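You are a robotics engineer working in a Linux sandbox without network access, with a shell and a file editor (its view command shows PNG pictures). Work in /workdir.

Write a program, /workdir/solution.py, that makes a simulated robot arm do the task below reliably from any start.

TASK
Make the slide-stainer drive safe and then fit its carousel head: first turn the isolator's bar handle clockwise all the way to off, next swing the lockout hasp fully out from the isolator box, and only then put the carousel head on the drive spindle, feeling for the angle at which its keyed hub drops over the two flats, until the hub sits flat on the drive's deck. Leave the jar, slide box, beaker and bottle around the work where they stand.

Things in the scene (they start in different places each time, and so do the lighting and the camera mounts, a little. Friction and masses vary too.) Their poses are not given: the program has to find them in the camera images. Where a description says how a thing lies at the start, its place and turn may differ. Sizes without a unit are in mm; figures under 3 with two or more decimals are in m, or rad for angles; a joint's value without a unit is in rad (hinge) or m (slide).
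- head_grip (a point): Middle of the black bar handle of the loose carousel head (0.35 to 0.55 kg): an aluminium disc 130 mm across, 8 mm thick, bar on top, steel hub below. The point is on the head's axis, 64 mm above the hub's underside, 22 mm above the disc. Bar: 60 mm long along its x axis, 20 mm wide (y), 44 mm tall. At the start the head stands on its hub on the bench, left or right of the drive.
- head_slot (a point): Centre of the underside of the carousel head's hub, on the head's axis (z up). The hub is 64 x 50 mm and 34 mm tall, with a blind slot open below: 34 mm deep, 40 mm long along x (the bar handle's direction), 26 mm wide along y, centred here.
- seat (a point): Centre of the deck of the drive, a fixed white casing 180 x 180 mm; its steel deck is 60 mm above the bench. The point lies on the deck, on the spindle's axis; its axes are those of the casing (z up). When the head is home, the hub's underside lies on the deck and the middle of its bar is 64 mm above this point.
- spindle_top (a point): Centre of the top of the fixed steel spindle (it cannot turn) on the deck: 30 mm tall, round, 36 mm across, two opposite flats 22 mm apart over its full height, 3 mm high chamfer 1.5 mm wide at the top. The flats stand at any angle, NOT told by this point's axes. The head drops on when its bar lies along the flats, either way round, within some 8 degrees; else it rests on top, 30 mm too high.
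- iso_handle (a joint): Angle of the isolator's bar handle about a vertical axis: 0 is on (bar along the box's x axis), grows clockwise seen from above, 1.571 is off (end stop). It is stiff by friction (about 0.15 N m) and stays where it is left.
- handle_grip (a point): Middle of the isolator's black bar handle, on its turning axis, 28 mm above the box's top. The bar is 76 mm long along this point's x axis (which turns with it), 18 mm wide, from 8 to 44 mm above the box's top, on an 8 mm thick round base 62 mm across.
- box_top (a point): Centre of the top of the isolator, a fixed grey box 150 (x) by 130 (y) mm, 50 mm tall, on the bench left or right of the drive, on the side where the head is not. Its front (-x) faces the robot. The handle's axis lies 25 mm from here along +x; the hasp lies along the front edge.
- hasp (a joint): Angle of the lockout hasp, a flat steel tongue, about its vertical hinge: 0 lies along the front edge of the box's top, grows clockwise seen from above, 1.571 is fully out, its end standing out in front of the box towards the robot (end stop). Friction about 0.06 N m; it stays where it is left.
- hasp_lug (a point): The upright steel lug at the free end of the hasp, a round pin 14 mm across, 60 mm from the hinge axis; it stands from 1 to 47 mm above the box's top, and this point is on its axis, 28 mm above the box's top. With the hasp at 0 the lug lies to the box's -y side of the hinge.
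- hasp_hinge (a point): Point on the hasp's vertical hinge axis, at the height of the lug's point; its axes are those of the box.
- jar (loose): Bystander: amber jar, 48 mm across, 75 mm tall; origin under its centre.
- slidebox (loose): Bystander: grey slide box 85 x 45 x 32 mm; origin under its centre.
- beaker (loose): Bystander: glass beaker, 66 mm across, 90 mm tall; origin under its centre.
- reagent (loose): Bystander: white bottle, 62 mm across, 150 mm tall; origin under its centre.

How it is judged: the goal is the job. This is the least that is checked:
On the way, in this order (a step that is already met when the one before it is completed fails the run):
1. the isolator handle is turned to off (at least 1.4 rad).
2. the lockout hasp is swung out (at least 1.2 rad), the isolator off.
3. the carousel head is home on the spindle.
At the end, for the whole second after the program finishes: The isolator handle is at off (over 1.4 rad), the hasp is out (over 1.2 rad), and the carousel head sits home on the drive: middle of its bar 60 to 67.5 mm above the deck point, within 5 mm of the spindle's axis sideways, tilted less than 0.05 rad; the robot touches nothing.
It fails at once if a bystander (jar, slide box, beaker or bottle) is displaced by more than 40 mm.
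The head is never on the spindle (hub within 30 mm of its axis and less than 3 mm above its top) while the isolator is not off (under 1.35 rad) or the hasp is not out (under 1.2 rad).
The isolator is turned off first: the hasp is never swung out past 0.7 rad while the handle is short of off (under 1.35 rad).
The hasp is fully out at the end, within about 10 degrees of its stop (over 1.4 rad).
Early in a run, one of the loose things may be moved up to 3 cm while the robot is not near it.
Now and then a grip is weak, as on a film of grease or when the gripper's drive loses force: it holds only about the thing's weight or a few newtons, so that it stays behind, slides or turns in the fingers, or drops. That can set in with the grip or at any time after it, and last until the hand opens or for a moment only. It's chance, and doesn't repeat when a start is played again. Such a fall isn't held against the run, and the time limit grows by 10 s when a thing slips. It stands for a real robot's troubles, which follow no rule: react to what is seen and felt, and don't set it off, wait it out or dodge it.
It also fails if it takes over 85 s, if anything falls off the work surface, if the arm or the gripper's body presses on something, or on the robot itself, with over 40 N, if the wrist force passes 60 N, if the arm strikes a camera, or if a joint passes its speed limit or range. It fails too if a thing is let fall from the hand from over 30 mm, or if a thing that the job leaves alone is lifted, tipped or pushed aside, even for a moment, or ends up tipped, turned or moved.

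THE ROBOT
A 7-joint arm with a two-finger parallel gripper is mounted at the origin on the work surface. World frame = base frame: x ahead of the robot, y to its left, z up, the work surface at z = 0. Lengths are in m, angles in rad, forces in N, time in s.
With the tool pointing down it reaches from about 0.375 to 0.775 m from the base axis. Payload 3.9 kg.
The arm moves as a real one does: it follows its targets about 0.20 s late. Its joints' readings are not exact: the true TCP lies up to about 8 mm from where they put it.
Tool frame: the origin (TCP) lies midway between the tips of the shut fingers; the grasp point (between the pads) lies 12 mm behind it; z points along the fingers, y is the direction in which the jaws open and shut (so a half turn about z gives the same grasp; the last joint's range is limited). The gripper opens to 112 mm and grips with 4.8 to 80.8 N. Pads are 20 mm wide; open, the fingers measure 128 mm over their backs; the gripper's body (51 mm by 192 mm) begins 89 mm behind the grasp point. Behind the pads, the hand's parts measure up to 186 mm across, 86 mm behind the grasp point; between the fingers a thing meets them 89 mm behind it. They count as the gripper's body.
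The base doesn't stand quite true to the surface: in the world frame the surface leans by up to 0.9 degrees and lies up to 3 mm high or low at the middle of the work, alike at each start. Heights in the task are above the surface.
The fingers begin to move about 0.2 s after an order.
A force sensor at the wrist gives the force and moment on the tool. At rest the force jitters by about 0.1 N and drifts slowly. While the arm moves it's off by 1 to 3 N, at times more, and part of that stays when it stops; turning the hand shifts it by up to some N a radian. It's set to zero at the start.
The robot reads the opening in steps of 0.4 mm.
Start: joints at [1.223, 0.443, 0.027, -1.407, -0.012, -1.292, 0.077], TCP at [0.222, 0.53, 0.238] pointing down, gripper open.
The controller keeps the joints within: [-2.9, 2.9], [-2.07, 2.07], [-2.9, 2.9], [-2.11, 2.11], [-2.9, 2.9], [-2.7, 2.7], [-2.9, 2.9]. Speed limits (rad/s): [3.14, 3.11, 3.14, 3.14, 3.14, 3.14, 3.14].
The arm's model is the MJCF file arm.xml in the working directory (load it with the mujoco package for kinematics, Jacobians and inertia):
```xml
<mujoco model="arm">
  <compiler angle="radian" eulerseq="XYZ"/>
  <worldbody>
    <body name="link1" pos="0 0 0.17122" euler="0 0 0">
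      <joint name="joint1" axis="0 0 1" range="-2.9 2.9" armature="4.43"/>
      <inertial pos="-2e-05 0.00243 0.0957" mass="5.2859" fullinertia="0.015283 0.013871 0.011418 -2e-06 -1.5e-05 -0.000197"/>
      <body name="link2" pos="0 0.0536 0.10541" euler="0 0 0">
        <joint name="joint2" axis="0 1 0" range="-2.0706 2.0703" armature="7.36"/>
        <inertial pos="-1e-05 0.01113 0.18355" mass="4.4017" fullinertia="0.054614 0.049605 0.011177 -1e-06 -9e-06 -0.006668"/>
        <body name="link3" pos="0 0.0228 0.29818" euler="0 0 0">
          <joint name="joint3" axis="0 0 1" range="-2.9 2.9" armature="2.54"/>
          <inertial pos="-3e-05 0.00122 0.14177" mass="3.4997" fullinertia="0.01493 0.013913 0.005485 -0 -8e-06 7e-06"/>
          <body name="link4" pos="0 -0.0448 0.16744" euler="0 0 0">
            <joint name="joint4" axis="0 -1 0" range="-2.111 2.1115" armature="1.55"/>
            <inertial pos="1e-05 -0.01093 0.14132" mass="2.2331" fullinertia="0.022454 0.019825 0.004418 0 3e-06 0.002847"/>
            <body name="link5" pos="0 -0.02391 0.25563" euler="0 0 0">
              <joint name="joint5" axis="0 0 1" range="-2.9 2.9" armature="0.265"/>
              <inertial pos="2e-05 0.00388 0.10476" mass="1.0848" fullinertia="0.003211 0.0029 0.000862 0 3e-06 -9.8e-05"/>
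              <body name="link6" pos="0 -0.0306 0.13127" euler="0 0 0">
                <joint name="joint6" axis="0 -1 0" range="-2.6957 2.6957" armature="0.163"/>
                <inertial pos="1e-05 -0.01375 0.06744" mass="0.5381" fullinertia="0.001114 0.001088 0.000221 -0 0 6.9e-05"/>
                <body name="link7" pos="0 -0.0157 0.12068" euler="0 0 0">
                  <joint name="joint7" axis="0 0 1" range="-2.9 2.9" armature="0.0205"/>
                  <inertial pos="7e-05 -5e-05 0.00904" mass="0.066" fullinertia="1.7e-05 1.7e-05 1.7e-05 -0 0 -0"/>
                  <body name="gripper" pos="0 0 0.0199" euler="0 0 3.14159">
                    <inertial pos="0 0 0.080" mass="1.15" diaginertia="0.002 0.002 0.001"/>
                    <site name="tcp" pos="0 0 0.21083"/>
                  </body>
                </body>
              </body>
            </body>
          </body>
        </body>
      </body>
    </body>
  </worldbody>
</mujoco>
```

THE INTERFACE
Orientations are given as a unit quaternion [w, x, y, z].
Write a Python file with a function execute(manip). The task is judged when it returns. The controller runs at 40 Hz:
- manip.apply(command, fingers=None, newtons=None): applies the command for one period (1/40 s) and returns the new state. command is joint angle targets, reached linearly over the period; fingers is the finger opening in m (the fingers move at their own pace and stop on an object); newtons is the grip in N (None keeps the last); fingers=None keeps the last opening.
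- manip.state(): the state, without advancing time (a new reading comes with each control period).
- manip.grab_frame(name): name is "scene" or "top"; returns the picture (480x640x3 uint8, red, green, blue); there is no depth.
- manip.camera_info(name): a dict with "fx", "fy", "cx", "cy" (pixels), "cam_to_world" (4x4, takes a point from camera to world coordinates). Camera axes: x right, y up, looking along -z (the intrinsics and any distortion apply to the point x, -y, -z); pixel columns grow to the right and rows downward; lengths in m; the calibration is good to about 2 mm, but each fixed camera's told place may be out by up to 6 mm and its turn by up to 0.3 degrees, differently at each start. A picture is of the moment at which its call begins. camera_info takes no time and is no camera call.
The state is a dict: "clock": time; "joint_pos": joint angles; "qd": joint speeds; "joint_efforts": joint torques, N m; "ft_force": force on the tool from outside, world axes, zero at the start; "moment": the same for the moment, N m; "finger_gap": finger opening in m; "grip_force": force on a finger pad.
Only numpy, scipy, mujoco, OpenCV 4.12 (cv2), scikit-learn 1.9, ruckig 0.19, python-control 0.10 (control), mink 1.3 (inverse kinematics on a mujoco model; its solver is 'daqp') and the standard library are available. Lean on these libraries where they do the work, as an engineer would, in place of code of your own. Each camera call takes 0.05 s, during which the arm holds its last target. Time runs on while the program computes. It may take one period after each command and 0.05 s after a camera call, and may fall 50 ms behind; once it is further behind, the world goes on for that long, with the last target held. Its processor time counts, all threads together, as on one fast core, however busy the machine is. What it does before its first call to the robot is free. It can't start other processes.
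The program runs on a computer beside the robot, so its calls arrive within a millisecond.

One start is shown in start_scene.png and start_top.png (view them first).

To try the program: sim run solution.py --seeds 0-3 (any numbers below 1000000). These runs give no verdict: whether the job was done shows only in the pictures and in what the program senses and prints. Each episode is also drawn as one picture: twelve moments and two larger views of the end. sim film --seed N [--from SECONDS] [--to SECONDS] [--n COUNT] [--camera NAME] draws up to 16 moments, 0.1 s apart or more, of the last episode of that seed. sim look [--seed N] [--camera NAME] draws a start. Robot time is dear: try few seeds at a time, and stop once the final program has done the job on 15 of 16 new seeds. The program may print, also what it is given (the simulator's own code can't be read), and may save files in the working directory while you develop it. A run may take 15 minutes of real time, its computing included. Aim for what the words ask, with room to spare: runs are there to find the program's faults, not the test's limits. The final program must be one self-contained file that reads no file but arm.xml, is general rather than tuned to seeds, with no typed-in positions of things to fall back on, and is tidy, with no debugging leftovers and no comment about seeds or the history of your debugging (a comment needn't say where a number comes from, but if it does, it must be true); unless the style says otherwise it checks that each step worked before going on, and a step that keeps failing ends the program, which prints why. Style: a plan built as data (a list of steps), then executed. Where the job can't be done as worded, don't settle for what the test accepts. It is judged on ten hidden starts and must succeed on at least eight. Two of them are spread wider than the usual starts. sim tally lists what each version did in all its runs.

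View /workdir/start_scene.png

View /workdir/start_top.png

```bash
cd /workdir; ls -la; cat arm.xml; sim --help; sim run --help; sim look --help; sim film --help; nproc
```

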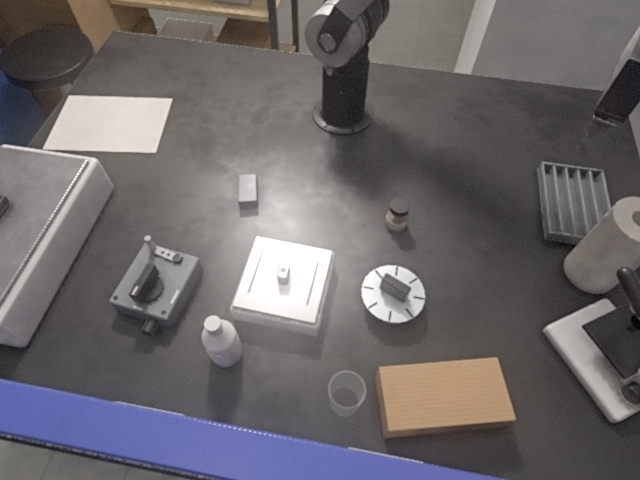

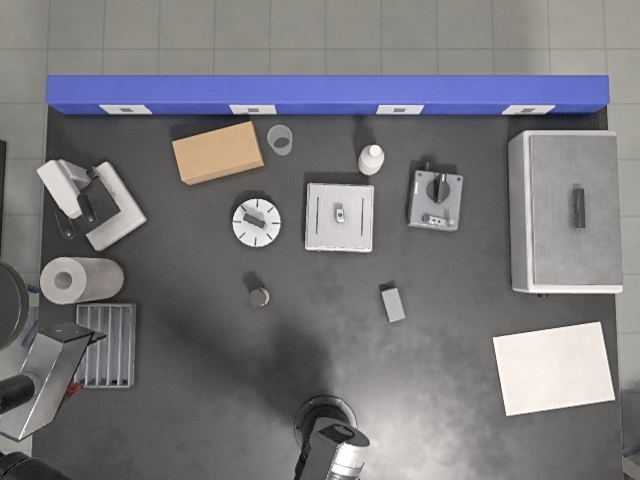

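```text
total 784
drwxr-xr-x  3 agent agent   4096 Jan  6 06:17 .
drwxr-xr-x 23 root  root    4096 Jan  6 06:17 ..
-rw-r--r--  1 agent agent   2406 Jan  1  1970 arm.xml
drwxr-xr-x  2 agent agent   4096 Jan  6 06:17 pics
-rw-r--r--  1 agent agent 403989 Jan  1  1970 start_scene.png
-rw-r--r--  1 agent agent 378559 Jan  1  1970 start_top.png
<mujoco model="arm">
  <compiler angle="radian" eulerseq="XYZ"/>
  <worldbody>
    <body name="link1" pos="0 0 0.17122" euler="0 0 0">
      <joint name="joint1" axis="0 0 1" range="-2.9 2.9" armature="4.43"/>
      <inertial pos="-2e-05 0.00243 0.0957" mass="5.2859" fullinertia="0.015283 0.013871 0.011418 -2e-06 -1.5e-05 -0.000197"/>
      <body name="link2" pos="0 0.0536 0.10541" euler="0 0 0">
        <joint name="joint2" axis="0 1 0" range="-2.0706 2.0703" armature="7.36"/>
        <inertial pos="-1e-05 0.01113 0.18355" mass="4.4017" fullinertia="0.054614 0.049605 0.011177 -1e-06 -9e-06 -0.006668"/>
        <body name="link3" pos="0 0.0228 0.29818" euler="0 0 0">
          <joint name="joint3" axis="0 0 1" range="-2.9 2.9" armature="2.54"/>
          <inertial pos="-3e-05 0.00122 0.14177" mass="3.4997" fullinertia="0.01493 0.013913 0.005485 -0 -8e-06 7e-06"/>
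          <body name="link4" pos="0 -0.0448 0.16744" euler="0 0 0">
            <joint name="joint4" axis="0 -1 0" range="-2.111 2.1115" armature="1.55"/>
            <inertial pos="1e-05 -0.01093 0.14132" mass="2.2331" fullinertia="0.022454 0.019825 0.004418 0 3e-06 0.002847"/>
            <body name="link5" pos="0 -0.02391 0.25563" euler="0 0 0">
              <joint name="joint5" axis="0 0 1" range="-2.9 2.9" armature="0.265"/>
              <inertial pos="2e-05 0.00388 0.10476" mass="1.0848" fullinertia="0.003211 0.0029 0.000862 0 3e-06 -9.8e-05"/>
              <body name="link6" pos="0 -0.0306 0.13127" euler="0 0 0">
                <joint name="joint6" axis="0 -1 0" range="-2.6957 2.6957" armature="0.163"/>
                <inertial pos="1e-05 -0.01375 0.06744" mass="0.5381" fullinertia="0.001114 0.001088 0.000221 -0 0 6.9e-05"/>
                <body name="link7" pos="0 -0.0157 0.12068" euler="0 0 0">
                  <joint name="joint7" axis="0 0 1" range="-2.9 2.9" armature="0.0205"/>
                  <inertial pos="7e-05 -5e-05 0.00904" mass="0.066" fullinertia="1.7e-05 1.7e-05 1.7e-05 -0 0 -0"/>
                  <body name="gripper" pos="0 0 0.0199" euler="0 0 3.14159">
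                    <inertial pos="0 0 0.080" mass="1.15" diaginertia="0.002 0.002 0.001"/>
                    <site name="tcp" pos="0 0 0.21083"/>
                  </body>
                </body>
              </body>
            </body>
          </body>
        </body>
      </body>
    </body>
  </worldbody>
</mujoco>usage: sim [-h] {run,look,film,tally} ...

positional arguments:
  {run,look,film,tally}

options:
  -h, --help            show this help message and exit
usage: sim run [-h] [--seeds SEEDS] [--film] program

positional arguments:
  program

options:
  -h, --help     show this help message and exit
  --seeds SEEDS
  --film
usage: sim look [-h] [--seed SEED] [--camera CAMERA]

options:
  -h, --help       show this help message and exit
  --seed SEED
  --camera CAMERA
usage: sim film [-h] [--seed SEED] [--from START] [--to STOP] [--n N]
                [--camera CAMERA]

options:
  -h, --help       show this help message and exit
  --seed SEED
  --from START
  --to STOP
  --n N
  --camera CAMERA
4
```

```bash
cd /workdir; mkdir -p data dev; time sim look --seed 1 --camera top; sim look --seed 1; ls pics; sim tally
cat > dev/grab.py <<'E'
import numpy as np, pickle, time
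def execute(manip):
    d={}
    for n in ("top","scene"):
        d[n]=[manip.grab_frame(n) for _ in range(4)]
        d[n+"_info"]=manip.camera_info(n)
        print(d[n+"_info"])
    print(manip.state())
    pickle.dump(d,open("/workdir/data/g_%d.pkl"%int(time.time()*1000),"wb"))
E
time sim run dev/grab.py --seeds 0-1; ls data
```

```text
picture: /workdir/pics/look_1.png
picture: /workdir/pics/look_2.png
look_1.png
look_2.png
no runs yet
seed 0: ran (1.7 s)
  peaks (forces smoothed over 0.04 s; joint_speed as a share of its limit): {'wrist_N': 0.03, 'joint_speed': 0.0}
  printed:
    {'fx': 446.6150561821636, 'fy': 446.6150561821636, 'cx': 317.64624866290063, 'cy': 235.80661279798863, 'cam_to_world': array([[-7.37258941e-03,  9.96025777e-01, -8.87597688e-02,
             4.14619566e-01],
           [-9.99972438e-01, -7.26566713e-03,  1.52765671e-03,
             7.15228784e-03],
           [ 8.76686526e-04,  8.87685852e-02,  9.96051891e-01,
             1.24735568e+00],
           [ 0.00000000e+00,  0.00000000e+00,  0.00000000e+00,
             1.00000000e+00]])}
    {'fx': 449.8452078261435, 'fy': 449.8452078261435, 'cx': 320.92166933469963, 'cy': 242.15376104058524, 'cam_to_world': array([[-0.17774905, -0.8567698 ,  0.48409791,  0.96895351],
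           [ 0.98406471, -0.15709302,  0.08329721,  0.10040816],
           [ 0.00468187,  0.49118967,  0.87104006,  0.90810163],
           [ 0.        ,  0.        ,  0.        ,  1.        ]])}
    {'clock': 0.4, 'joint_pos': array([ 1.22288248,  0.44352883,  0.0274755 , -1.40802505, -0.01210789,
           -1.29159152,  0.07700301]), 'qd': array([ 0.00011276,  0.00012087,  0.00094367, -0.00066133,  0.00014724,
           -0.00012494, -0.00027232]), 'joint_efforts': array([ 4.54991968e-01, -4.46124965e+01, -1.36524190e+00,  1.29506674e+01,
           -6.86589992e-01, -3.12022413e-02,  2.16870934e-03]), 'ft_force': array([0.01700726, 0.08397023, 0.02939062]), 'moment': array([ 0.00012476,  0.0070933 , -0.00738547]), 'grip_force': 0.0, 'finger_gap': 0.111954}
seed 1: ran (1.7 s)
  peaks (forces smoothed over 0.04 s; joint_speed as a share of its limit): {'wrist_N': 0.03, 'joint_speed': 0.0}
  printed:
    {'fx': 446.6150561821636, 'fy': 446.6150561821636, 'cx': 317.64624866290063, 'cy': 235.80661279798863, 'cam_to_world': array([[-0.02008858,  0.99495754, -0.09826466,  0.39682293],
           [-0.99979076, -0.02037036, -0.0018651 ,  0.01770338],
           [-0.00385738,  0.09820663,  0.99515857,  1.26818095],
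           [ 0.        ,  0.        ,  0.        ,  1.        ]])}
    {'fx': 449.8452078261435, 'fy': 449.8452078261435, 'cx': 320.92166933469963, 'cy': 242.15376104058524, 'cam_to_world': array([[-0.11386522, -0.85803219,  0.50081482,  0.97227932],
           [ 0.9934804 , -0.10118183,  0.0525256 ,  0.0790337 ],
           [ 0.0056047 ,  0.50353054,  0.86395925,  0.8697476 ],
           [ 0.        ,  0.        ,  0.        ,  1.        ]])}
    {'clock': 0.4, 'joint_pos': array([ 1.22288532,  0.4435292 ,  0.02747564, -1.4080261 , -0.0121035 ,
           -1.29159182,  0.07699866]), 'qd': array([-4.72826342e-05, -5.97420441e-04,  6.18943007e-04, -2.42920716e-04,
            2.08765303e-04,  8.89714366e-04,  4.95045331e-04]), 'joint_efforts': array([ 4.52792572e-01, -4.46189281e+01, -1.36542400e+00,  1.29455577e+01,
           -6.84095966e-01, -3.25051179e-02,  3.26433350e-03]), 'ft_force': array([ 0.1152071 ,  0.01762298, -0.0324218 ]), 'moment': array([ 0.00525357,  0.00673937, -0.00276188]), 'grip_force': 0.0, 'finger_gap': 0.111954}
2 run
g_1799216298275.pkl
g_1799216300619.pkl

real	0m4.826s
user	0m0.073s
sys	0m0.020s

real	0m10.107s
user	0m0.089s
sys	0m0.005s
```

View /workdir/pics/look_1.png

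```bash
cd /workdir; file pics/*; sim tally; python -c "
import pickle,glob,cv2,numpy as np
o=[]
for f in sorted(glob.glob('data/g_*')):
    d=pickle.load(open(f,'rb'))
    a=np.array(d['top']).astype(float);print(a.std(0).mean())
    o.append(cv2.resize(a.mean(0).astype('uint8')[130:290,190:510,::-1],None,fx=4,fy=4,interpolation=cv2.INTER_CUBIC))
cv2.imwrite('pics/a.png',np.vstack(o))
o=[]
for f in sorted(glob.glob('data/g_*')):
    d=pickle.load(open(f,'rb'))
    a=np.array(d['scene']).astype(float);print(a.std(0).mean())
    o.append(cv2.resize(a.mean(0).astype('uint8')[200:380,90:490,::-1],None,fx=3.5,fy=3.5,interpolation=cv2.INTER_CUBIC))
cv2.imwrite('pics/b.png',np.vstack(o))
"
```

View /workdir/pics/a.png

View /workdir/pics/b.png

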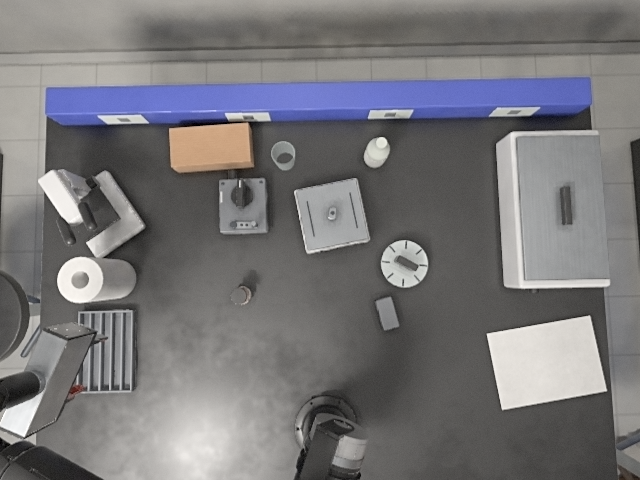

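```text
version 1, dev/grab.py: 2 runs, on seeds 0-1; peak wrist force 0 N, highest fall 0 mm, largest shift of a thing to be left alone 0 mm
The program as it stands hasn't run.
1.3374709936915286
1.2235035896606063
1.5556978506799208
1.4396218501385714
bash: file: command not found
```

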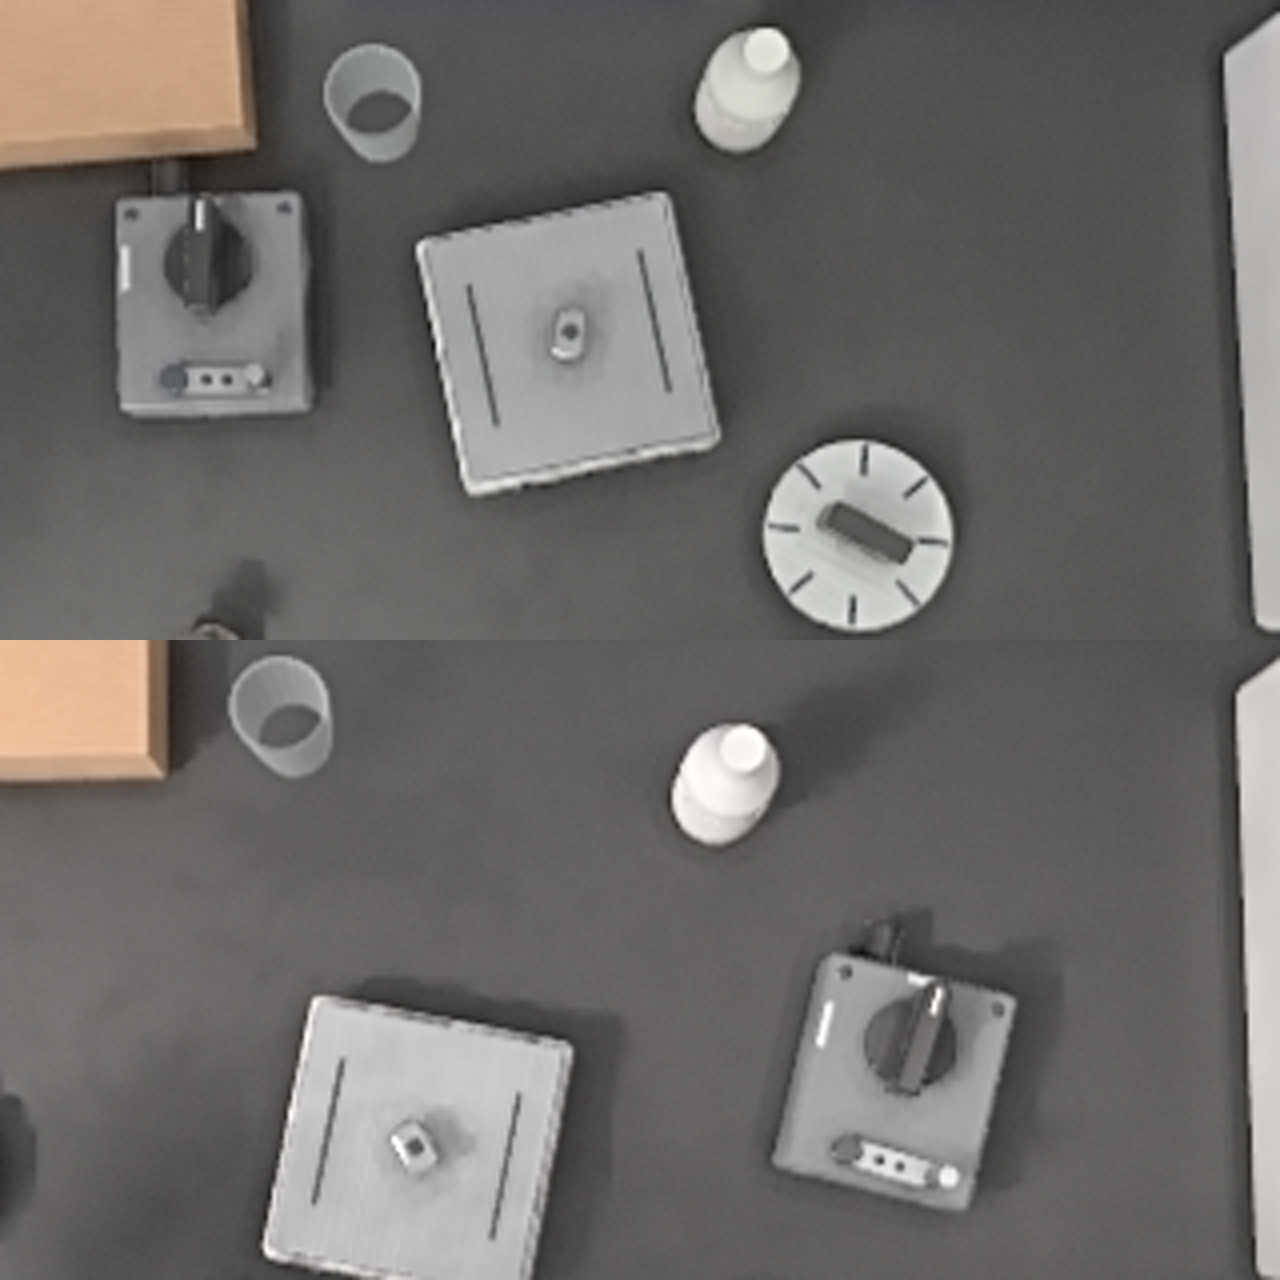

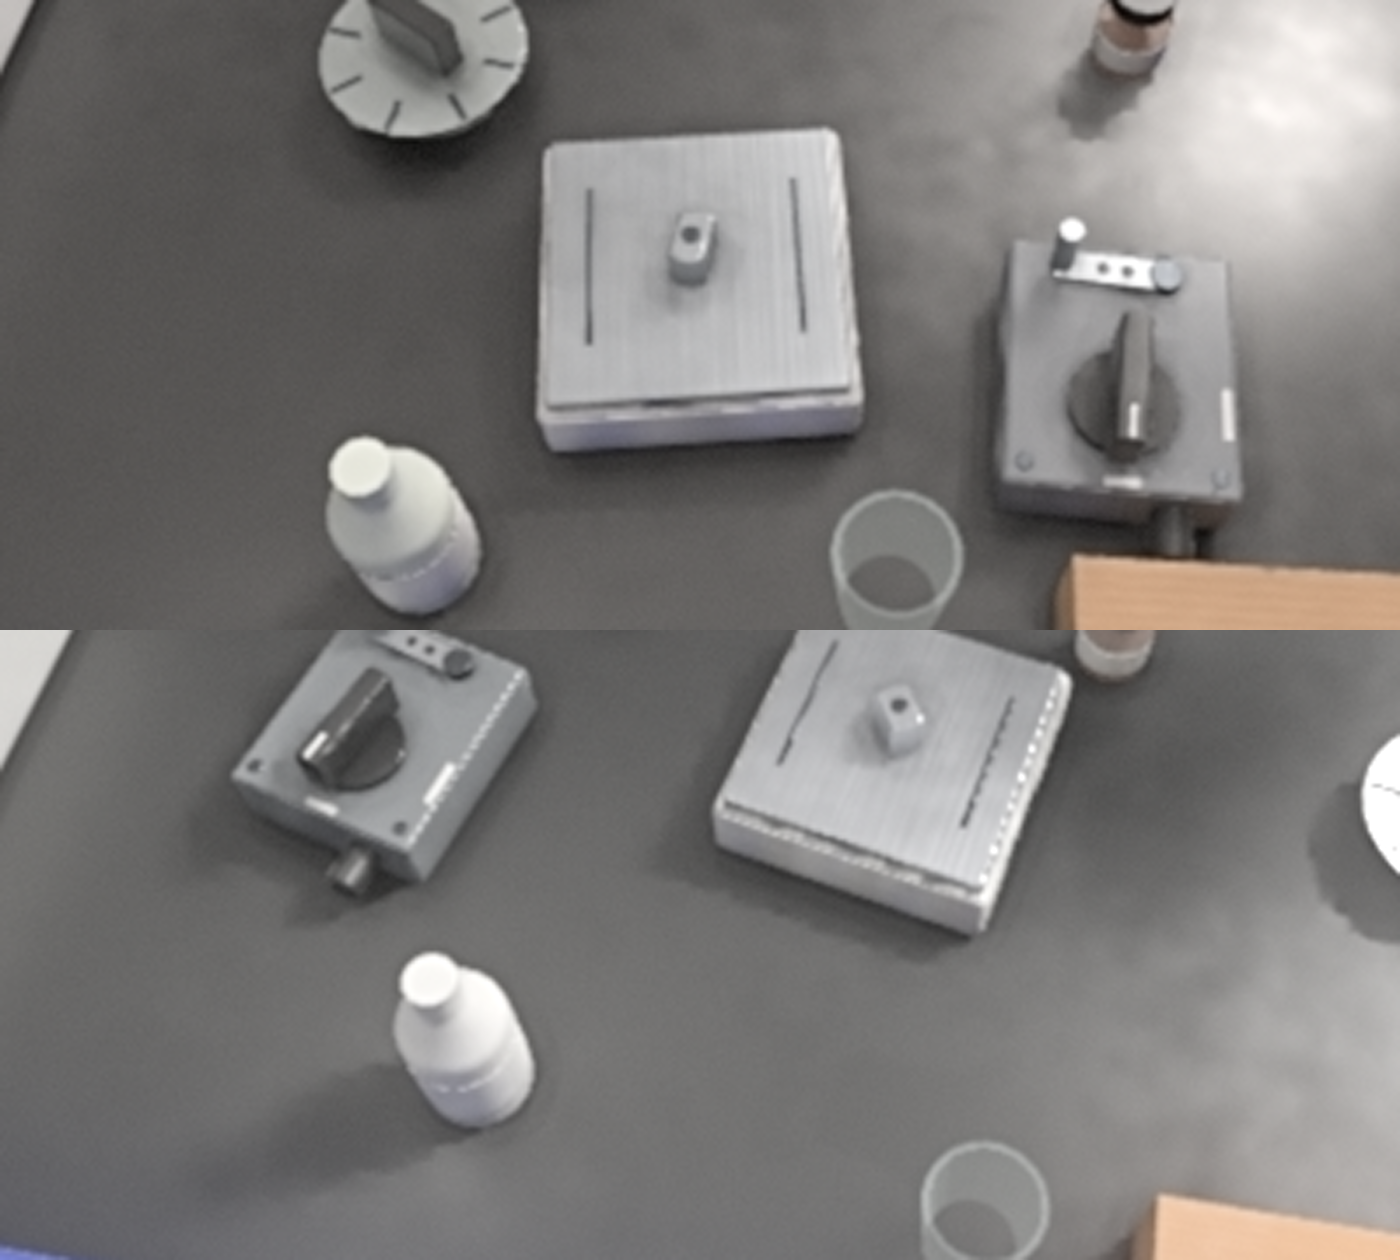

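```bash
cd /workdir; rm data/*; cat > dev/grab.py <<'E'
import numpy as np, pickle, time
def execute(manip):
    d={}
    for n in ("top","scene"):
        d[n]=[manip.grab_frame(n) for _ in range(2)]
        d[n+"_info"]=manip.camera_info(n)
    f="/workdir/data/g_%d.pkl"%time.time_ns()
    print(f)
    pickle.dump(d,open(f,"wb"))
E
sim run dev/grab.py --seeds 0-23 > data/log; python - <<'E'
import re,os,pickle,cv2,numpy as np
t=open('data/log').read()
for s,f in re.findall(r'seed (\d+): ran.*?(/workdir/data/g_\d+.pkl)',t,re.S): os.rename(f,'data/s%03d.pkl'%int(s))
for cam,sl in(('top',np.s_[100:340,160:520]),('scene',np.s_[160:430,70:475])):
  o=[pickle.load(open('data/s%03d.pkl'%s,'rb'))[cam][0][sl][...,::-1] for s in range(24)]
  cv2.imwrite('pics/%s.png'%cam,np.vstack([np.hstack(o[i:i+4]) for i in range(0,24,4)]))
E
```

View /workdir/pics/top.png

View /workdir/pics/scene.png

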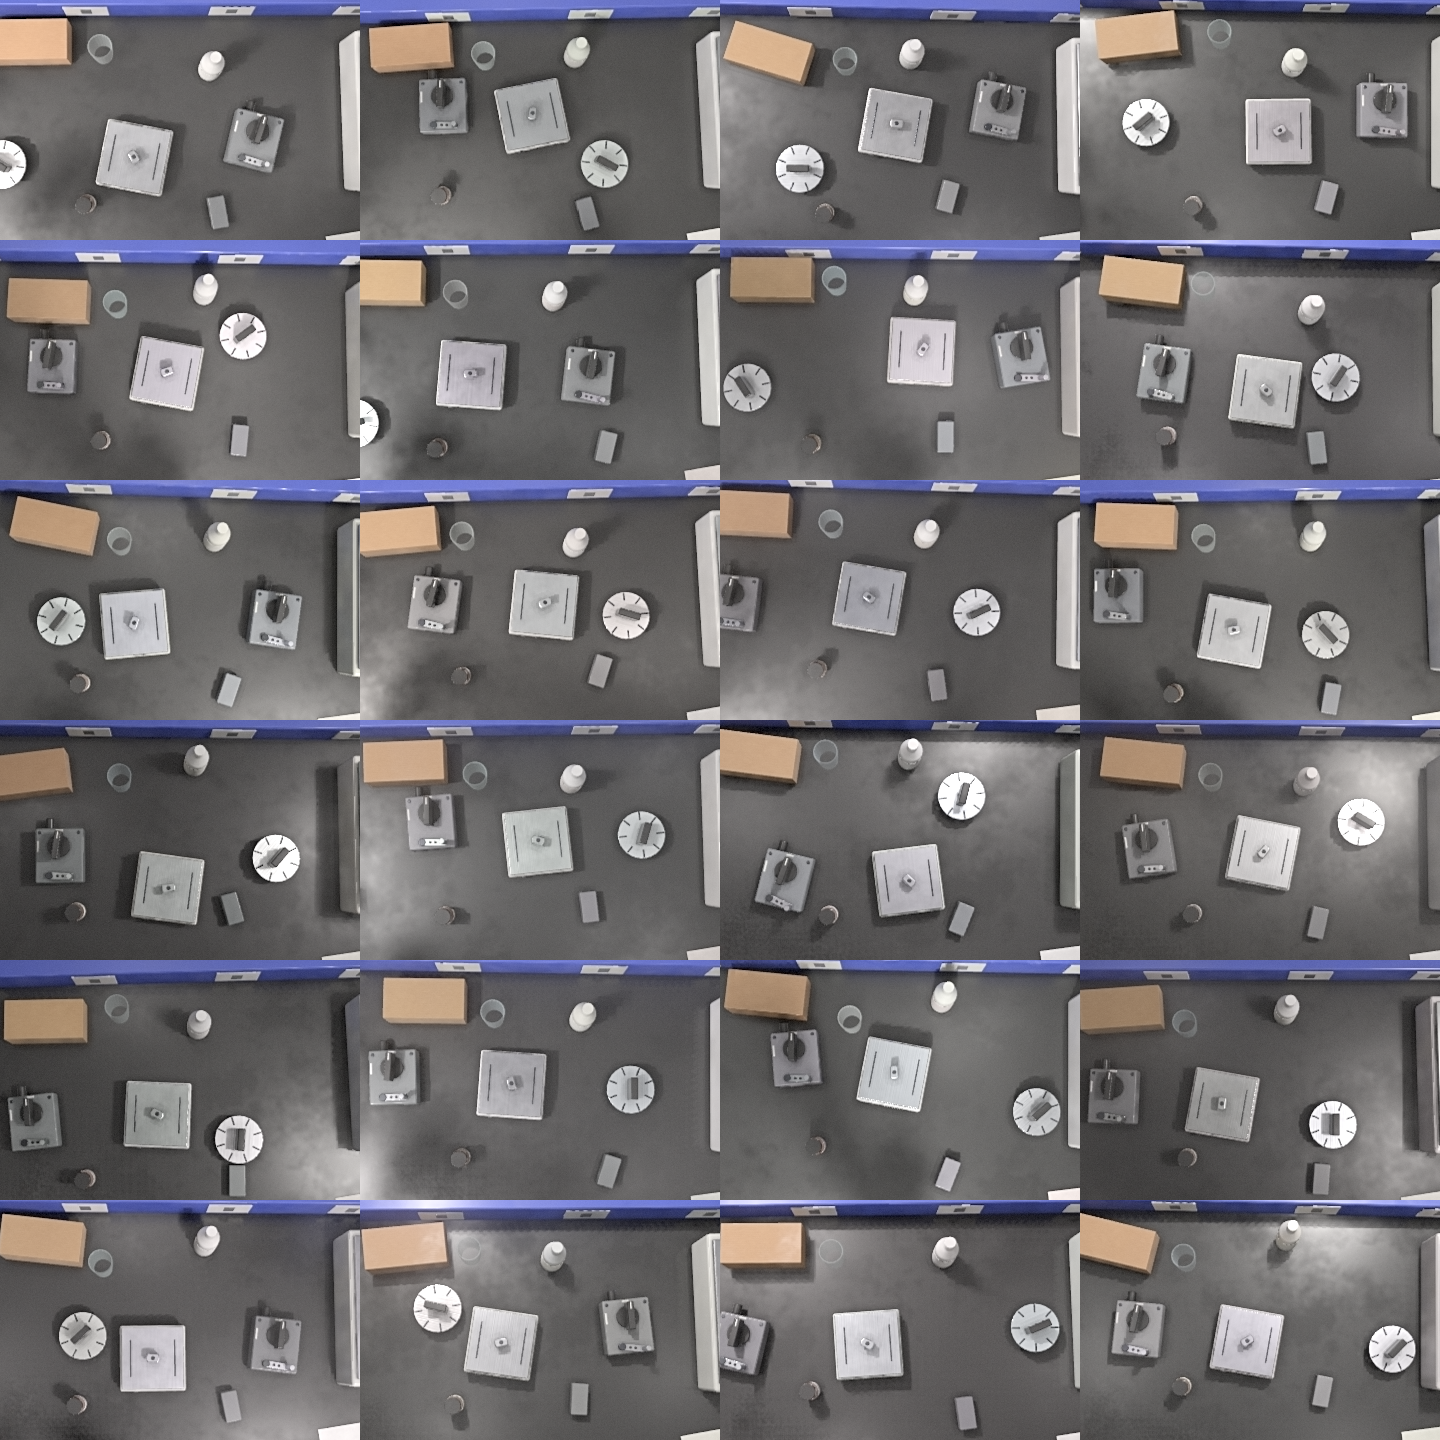

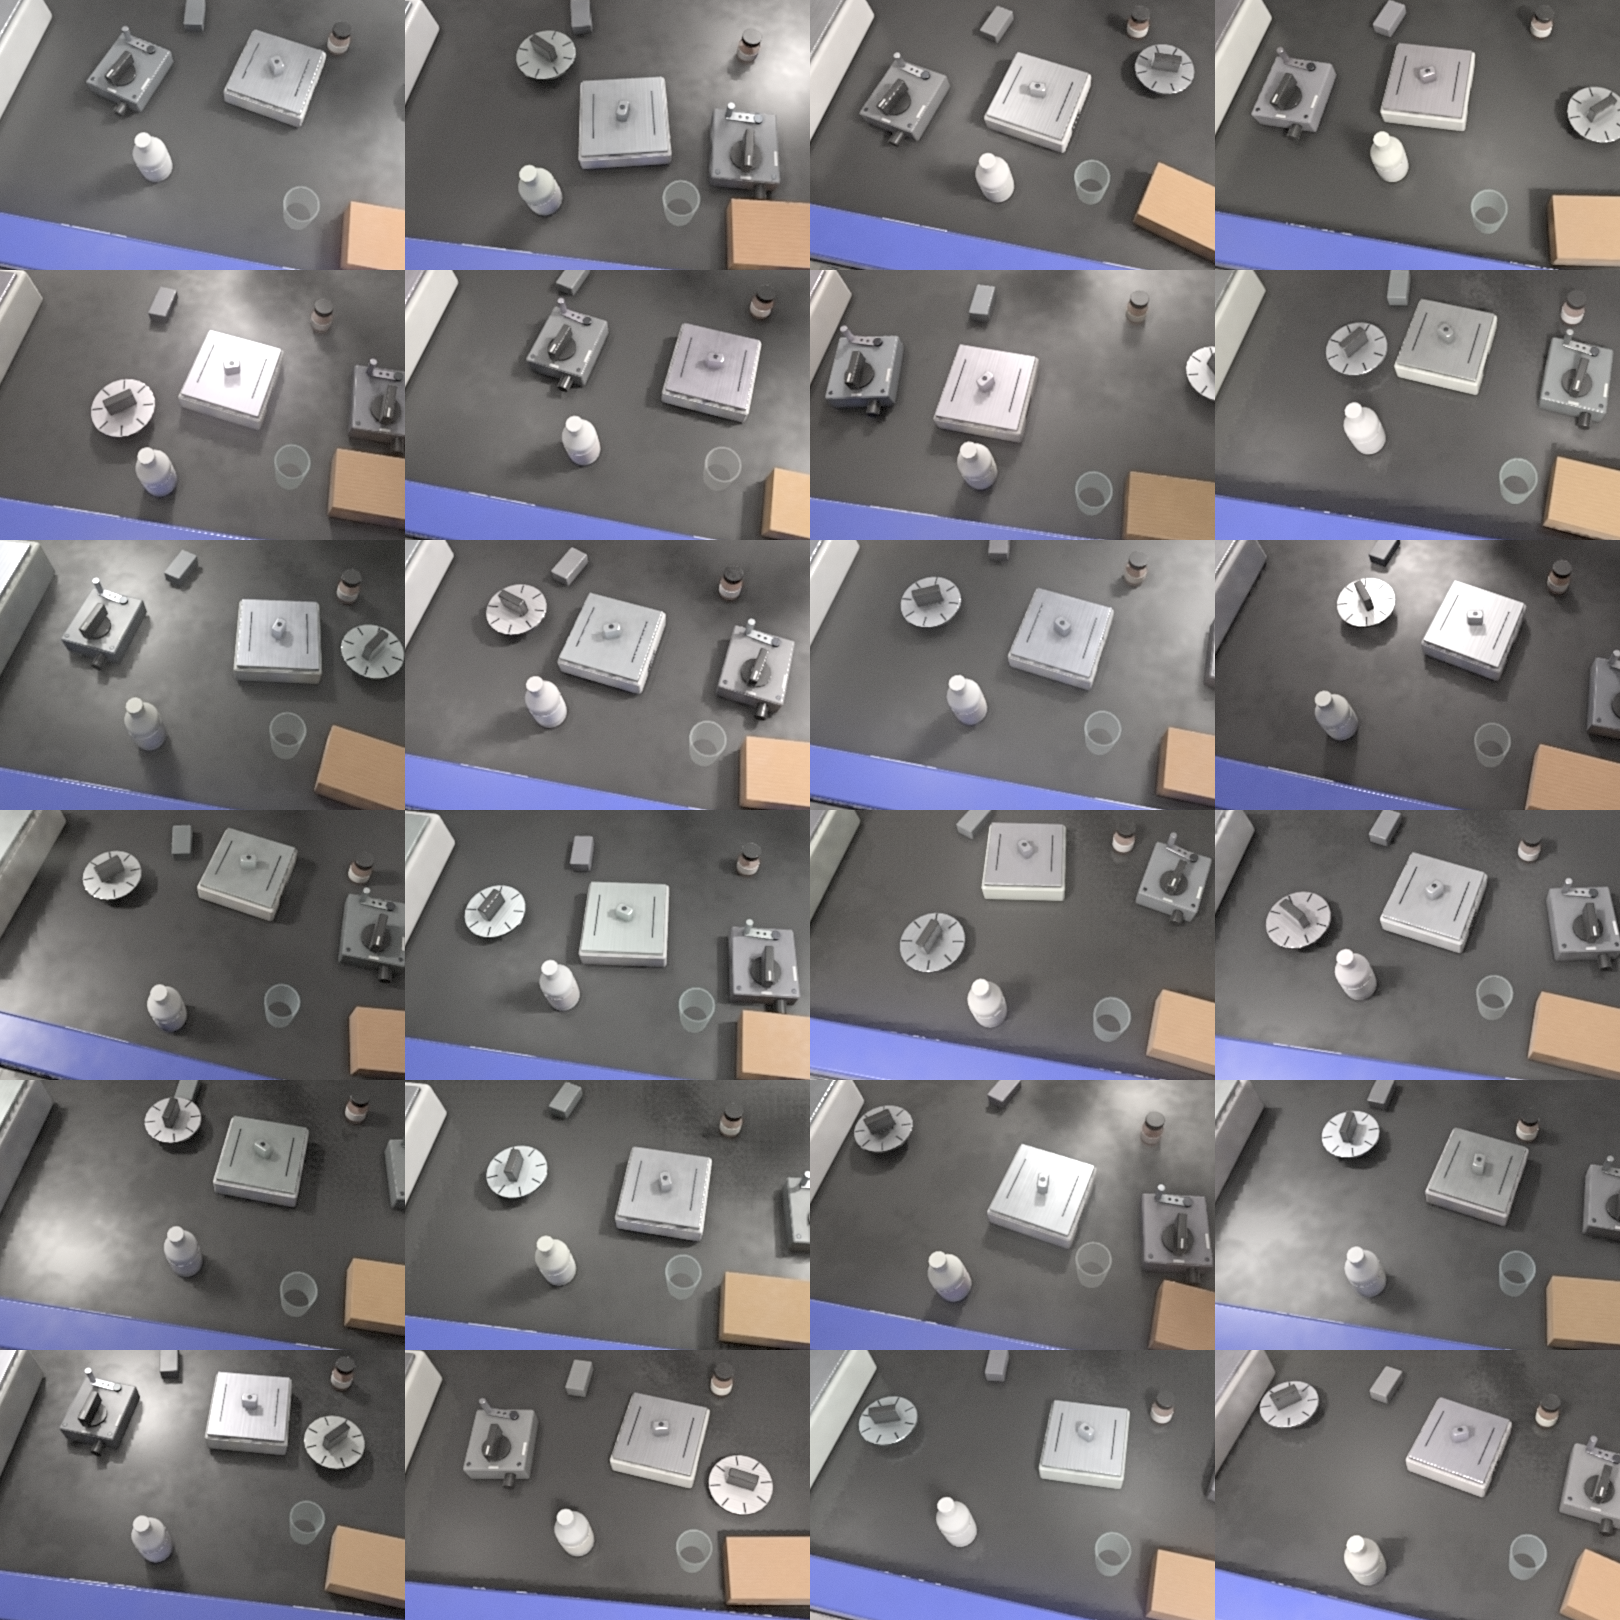

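```bash
cd /workdir; cat > dev/avg.py <<'E'
import pickle,cv2,numpy as np
from scipy.optimize import minimize
def proj(info,P):
    T=np.array(info['cam_to_world']);c=(P-T[:3,3])@T[:3,:3]
    return (info['cx']+info['fx']*c[...,0]/-c[...,2]).astype('f4'),(info['cy']+info['fy']*c[...,1]/c[...,2]).astype('f4')
def ortho(img,info,x,y,a,z,hx,hy,res):
    X,Y=np.meshgrid(np.arange(hx,-hx-1e-9,-res),np.arange(hy,-hy-1e-9,-res),indexing='ij')
    P=np.stack([x+X*np.cos(a)-Y*np.sin(a),y+X*np.sin(a)+Y*np.cos(a),z+0*X],-1)
    return cv2.remap(img,*proj(info,P),cv2.INTER_CUBIC)
def tpl(kind,a,res,h):
    X0,Y0=np.meshgrid(np.arange(h,-h-1e-9,-res),np.arange(h,-h-1e-9,-res),indexing='ij')
    X=X0*np.cos(a)+Y0*np.sin(a);Y=-X0*np.sin(a)+Y0*np.cos(a)
    t=np.zeros_like(X)
    if kind=='drive':
        t[(abs(X)<.09)&(abs(Y)<.09)]=1; t[(abs(X)<.05)&(abs(abs(Y)-.06)<.002)]=0
    if kind=='box':
        t[(abs(X)<.075)&(abs(Y)<.065)]=.5; t[np.hypot(X-.025,Y)<.031]=-.2; t[(abs(X+.055)<.009)&(abs(Y+.005)<.03)]=1
    if kind=='head':
        t[np.hypot(X,Y)<.065]=1; t[np.hypot(X,Y)<.025]=.5
    return t.astype('f4')
Z=dict(drive=.06,box=.05,head=.042)
out={k:[] for k in Z};poses={}
for s in range(24):
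    d=pickle.load(open('data/s%03d.pkl'%s,'rb'));g=np.mean(d['top'],0).mean(2).astype('f4');info=d['top_info']
    for k in Z:
        o=np.log(ortho(g,info,.55,0,0,Z[k],.3,.6,.002).clip(1)+10);best=(-1,)
        hp=lambda o:cv2.GaussianBlur(o,(0,0),1)-cv2.GaussianBlur(o,(0,0),8)
        for a in np.radians(np.arange(-24,25,2) if k!='head' else [0]):
            r=cv2.matchTemplate(hp(o),hp(tpl(k,a,.002,.11 if k=='drive' else .09)),cv2.TM_CCOEFF_NORMED);_,m,_,l=cv2.minMaxLoc(r)
            h=.11 if k=='drive' else .09
            if m>best[0]:best=(m,.85-h-l[1]*.002,.6-h-l[0]*.002,a)
        print(s,k,np.round(best,3),end=' ')
        poses[s,k]=best[1:]
        out[k].append(ortho(g,info,*best[1:],Z[k],.11,.11,.0005))
    print()
res=[]
for k in ('drive','box'):
    for it in range(3):
        m=np.mean(out[k],0);n=[]
        for s in range(24):
            d=pickle.load(open('data/s%03d.pkl'%s,'rb'));g=np.mean(d['top'],0).mean(2).astype('f4');info=d['top_info']
            mm=m[::4,::4];p0=np.array(poses[s,k]);sc=np.array([1e-3,1e-3,.01])
            f=lambda p:-np.corrcoef(ortho(g,info,*(p0+p*sc),Z[k],.11,.11,.002).ravel(),mm.ravel())[0,1]
            r=minimize(f,np.zeros(3),method='Nelder-Mead',options=dict(initial_simplex=np.vstack([np.zeros(3),np.eye(3)]),xatol=.05))
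            poses[s,k]=p0+r.x*sc;n.append(ortho(g,info,*poses[s,k],Z[k],.11,.11,.0005))
        out[k]=n
    im=cv2.cvtColor(cv2.resize(cv2.normalize(np.mean(out[k],0),None,0,255,cv2.NORM_MINMAX).astype('u1'),None,fx=2,fy=2),cv2.COLOR_GRAY2BGR)
    for i in range(1,881,40):
        for j in range(1,881,40): cv2.circle(im,(i,j),1,(0,0,255) if 441 not in(i,j) else (0,255,0),-1)
    res.append(im)
cv2.imwrite('pics/a.png',np.hstack(res))
cv2.imwrite('pics/b.png',np.vstack([np.hstack([o[60:380,60:380] for o in out['head'][i:i+4]]) for i in (0,4,8)]))
E
python dev/avg.py
```

View /workdir/pics/a.png

View /workdir/pics/b.png

```text
0 drive [ 0.901  0.464  0.068 -0.209] 0 box [ 0.758  0.508 -0.254 -0.279] 0 head [0.835 0.45  0.426 0.   ] 
1 drive [ 0.924  0.572 -0.02   0.175] 1 box [0.763 0.606 0.226 0.035] 1 head [ 0.842  0.438 -0.216  0.   ] 
2 drive [ 0.907  0.554 -0.04  -0.175] 2 box [ 0.659  0.604 -0.33  -0.209] 2 head [0.829 0.432 0.22  0.   ] 
3 drive [ 0.904  0.516 -0.078  0.035] 3 box [ 0.653  0.582 -0.368  0.   ] 3 head [0.841 0.534 0.288 0.   ] 
4 drive [ 0.861  0.53   0.    -0.175] 4 box [0.777 0.548 0.32  0.   ] 4 head [ 0.827  0.64  -0.21   0.   ] 
5 drive [ 0.861  0.514  0.136 -0.105] 5 box [ 0.722  0.506 -0.184 -0.14 ] 5 head [0.724 0.388 0.452 0.   ] 
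6 drive [ 0.903  0.59  -0.114 -0.035] 6 box [ 0.708  0.58  -0.392  0.175] 6 head [0.856 0.488 0.36  0.   ] 
7 drive [ 0.885  0.478 -0.046 -0.105] 7 box [ 0.719  0.518  0.232 -0.105] 7 head [ 0.832  0.522 -0.236  0.   ] 
8 drive [0.894 0.494 0.06  0.105] 8 box [ 0.716  0.516 -0.324 -0.14 ] 8 head [0.84  0.498 0.262 0.   ] 
9 drive [ 0.903  0.556 -0.06  -0.14 ] 9 box [ 0.719  0.566  0.244 -0.14 ] 9 head [ 0.843  0.522 -0.286  0.   ] 
10 drive [ 0.919  0.544  0.028 -0.14 ] 10 box [ 0.702  0.524  0.404 -0.07 ] 10 head [ 0.862  0.514 -0.272  0.   ] 
11 drive [ 0.885  0.474  0.038 -0.175] 11 box [0.7   0.576 0.364 0.   ] 11 head [ 0.839  0.464 -0.214  0.   ] 
12 drive [ 0.872  0.434 -0.018 -0.14 ] 12 box [0.692 0.52  0.276 0.035] 12 head [ 0.816  0.516 -0.316  0.   ] 
13 drive [ 0.91   0.556 -0.036  0.105] 13 box [0.703 0.614 0.26  0.07 ] 13 head [ 0.862  0.574 -0.324  0.   ] 
14 drive [ 0.905  0.432 -0.074  0.14 ] 14 box [ 0.764  0.424  0.262 -0.209] 14 head [ 0.774  0.668 -0.218  0.   ] 
15 drive [ 0.845  0.518 -0.038 -0.175] 15 box [0.724 0.524 0.278 0.209] 15 head [ 0.804  0.608 -0.308  0.   ] 
16 drive [ 0.903  0.476  0.024 -0.07 ] 16 box [0.626 0.464 0.368 0.105] 16 head [ 0.792  0.406 -0.196  0.   ] 
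17 drive [ 0.889  0.532  0.054 -0.035] 17 box [0.708 0.548 0.378 0.07 ] 17 head [ 0.865  0.528 -0.27   0.   ] 
18 drive [ 0.917  0.558 -0.014 -0.175] 18 box [0.774 0.598 0.26  0.14 ] 18 head [ 0.801  0.466 -0.406  0.   ] 
19 drive [ 0.871  0.506  0.05  -0.175] 19 box [0.655 0.526 0.35  0.   ] 19 head [ 0.838  0.452 -0.254  0.   ] 
20 drive [0.9   0.444 0.008 0.   ] 20 box [ 0.743  0.48  -0.332 -0.14 ] 20 head [0.829 0.506 0.202 0.   ] 
21 drive [ 0.876  0.514  0.048 -0.175] 21 box [ 0.734  0.554 -0.3    0.07 ] 21 head [0.838 0.614 0.22  0.   ] 
22 drive [0.879 0.492 0.052 0.07 ] 22 box [ 0.649  0.5    0.406 -0.209] 22 head [ 0.83   0.532 -0.398  0.   ] 
23 drive [ 0.872  0.488 -0.014 -0.175] 23 box [ 0.76   0.518  0.288 -0.07 ] 23 head [ 0.787  0.474 -0.42   0.   ] 
[ WARN:0@36.960] global loadsave.cpp:1063 imwrite_ Unsupported depth image for selected encoder is fallbacked to CV_8U.
```

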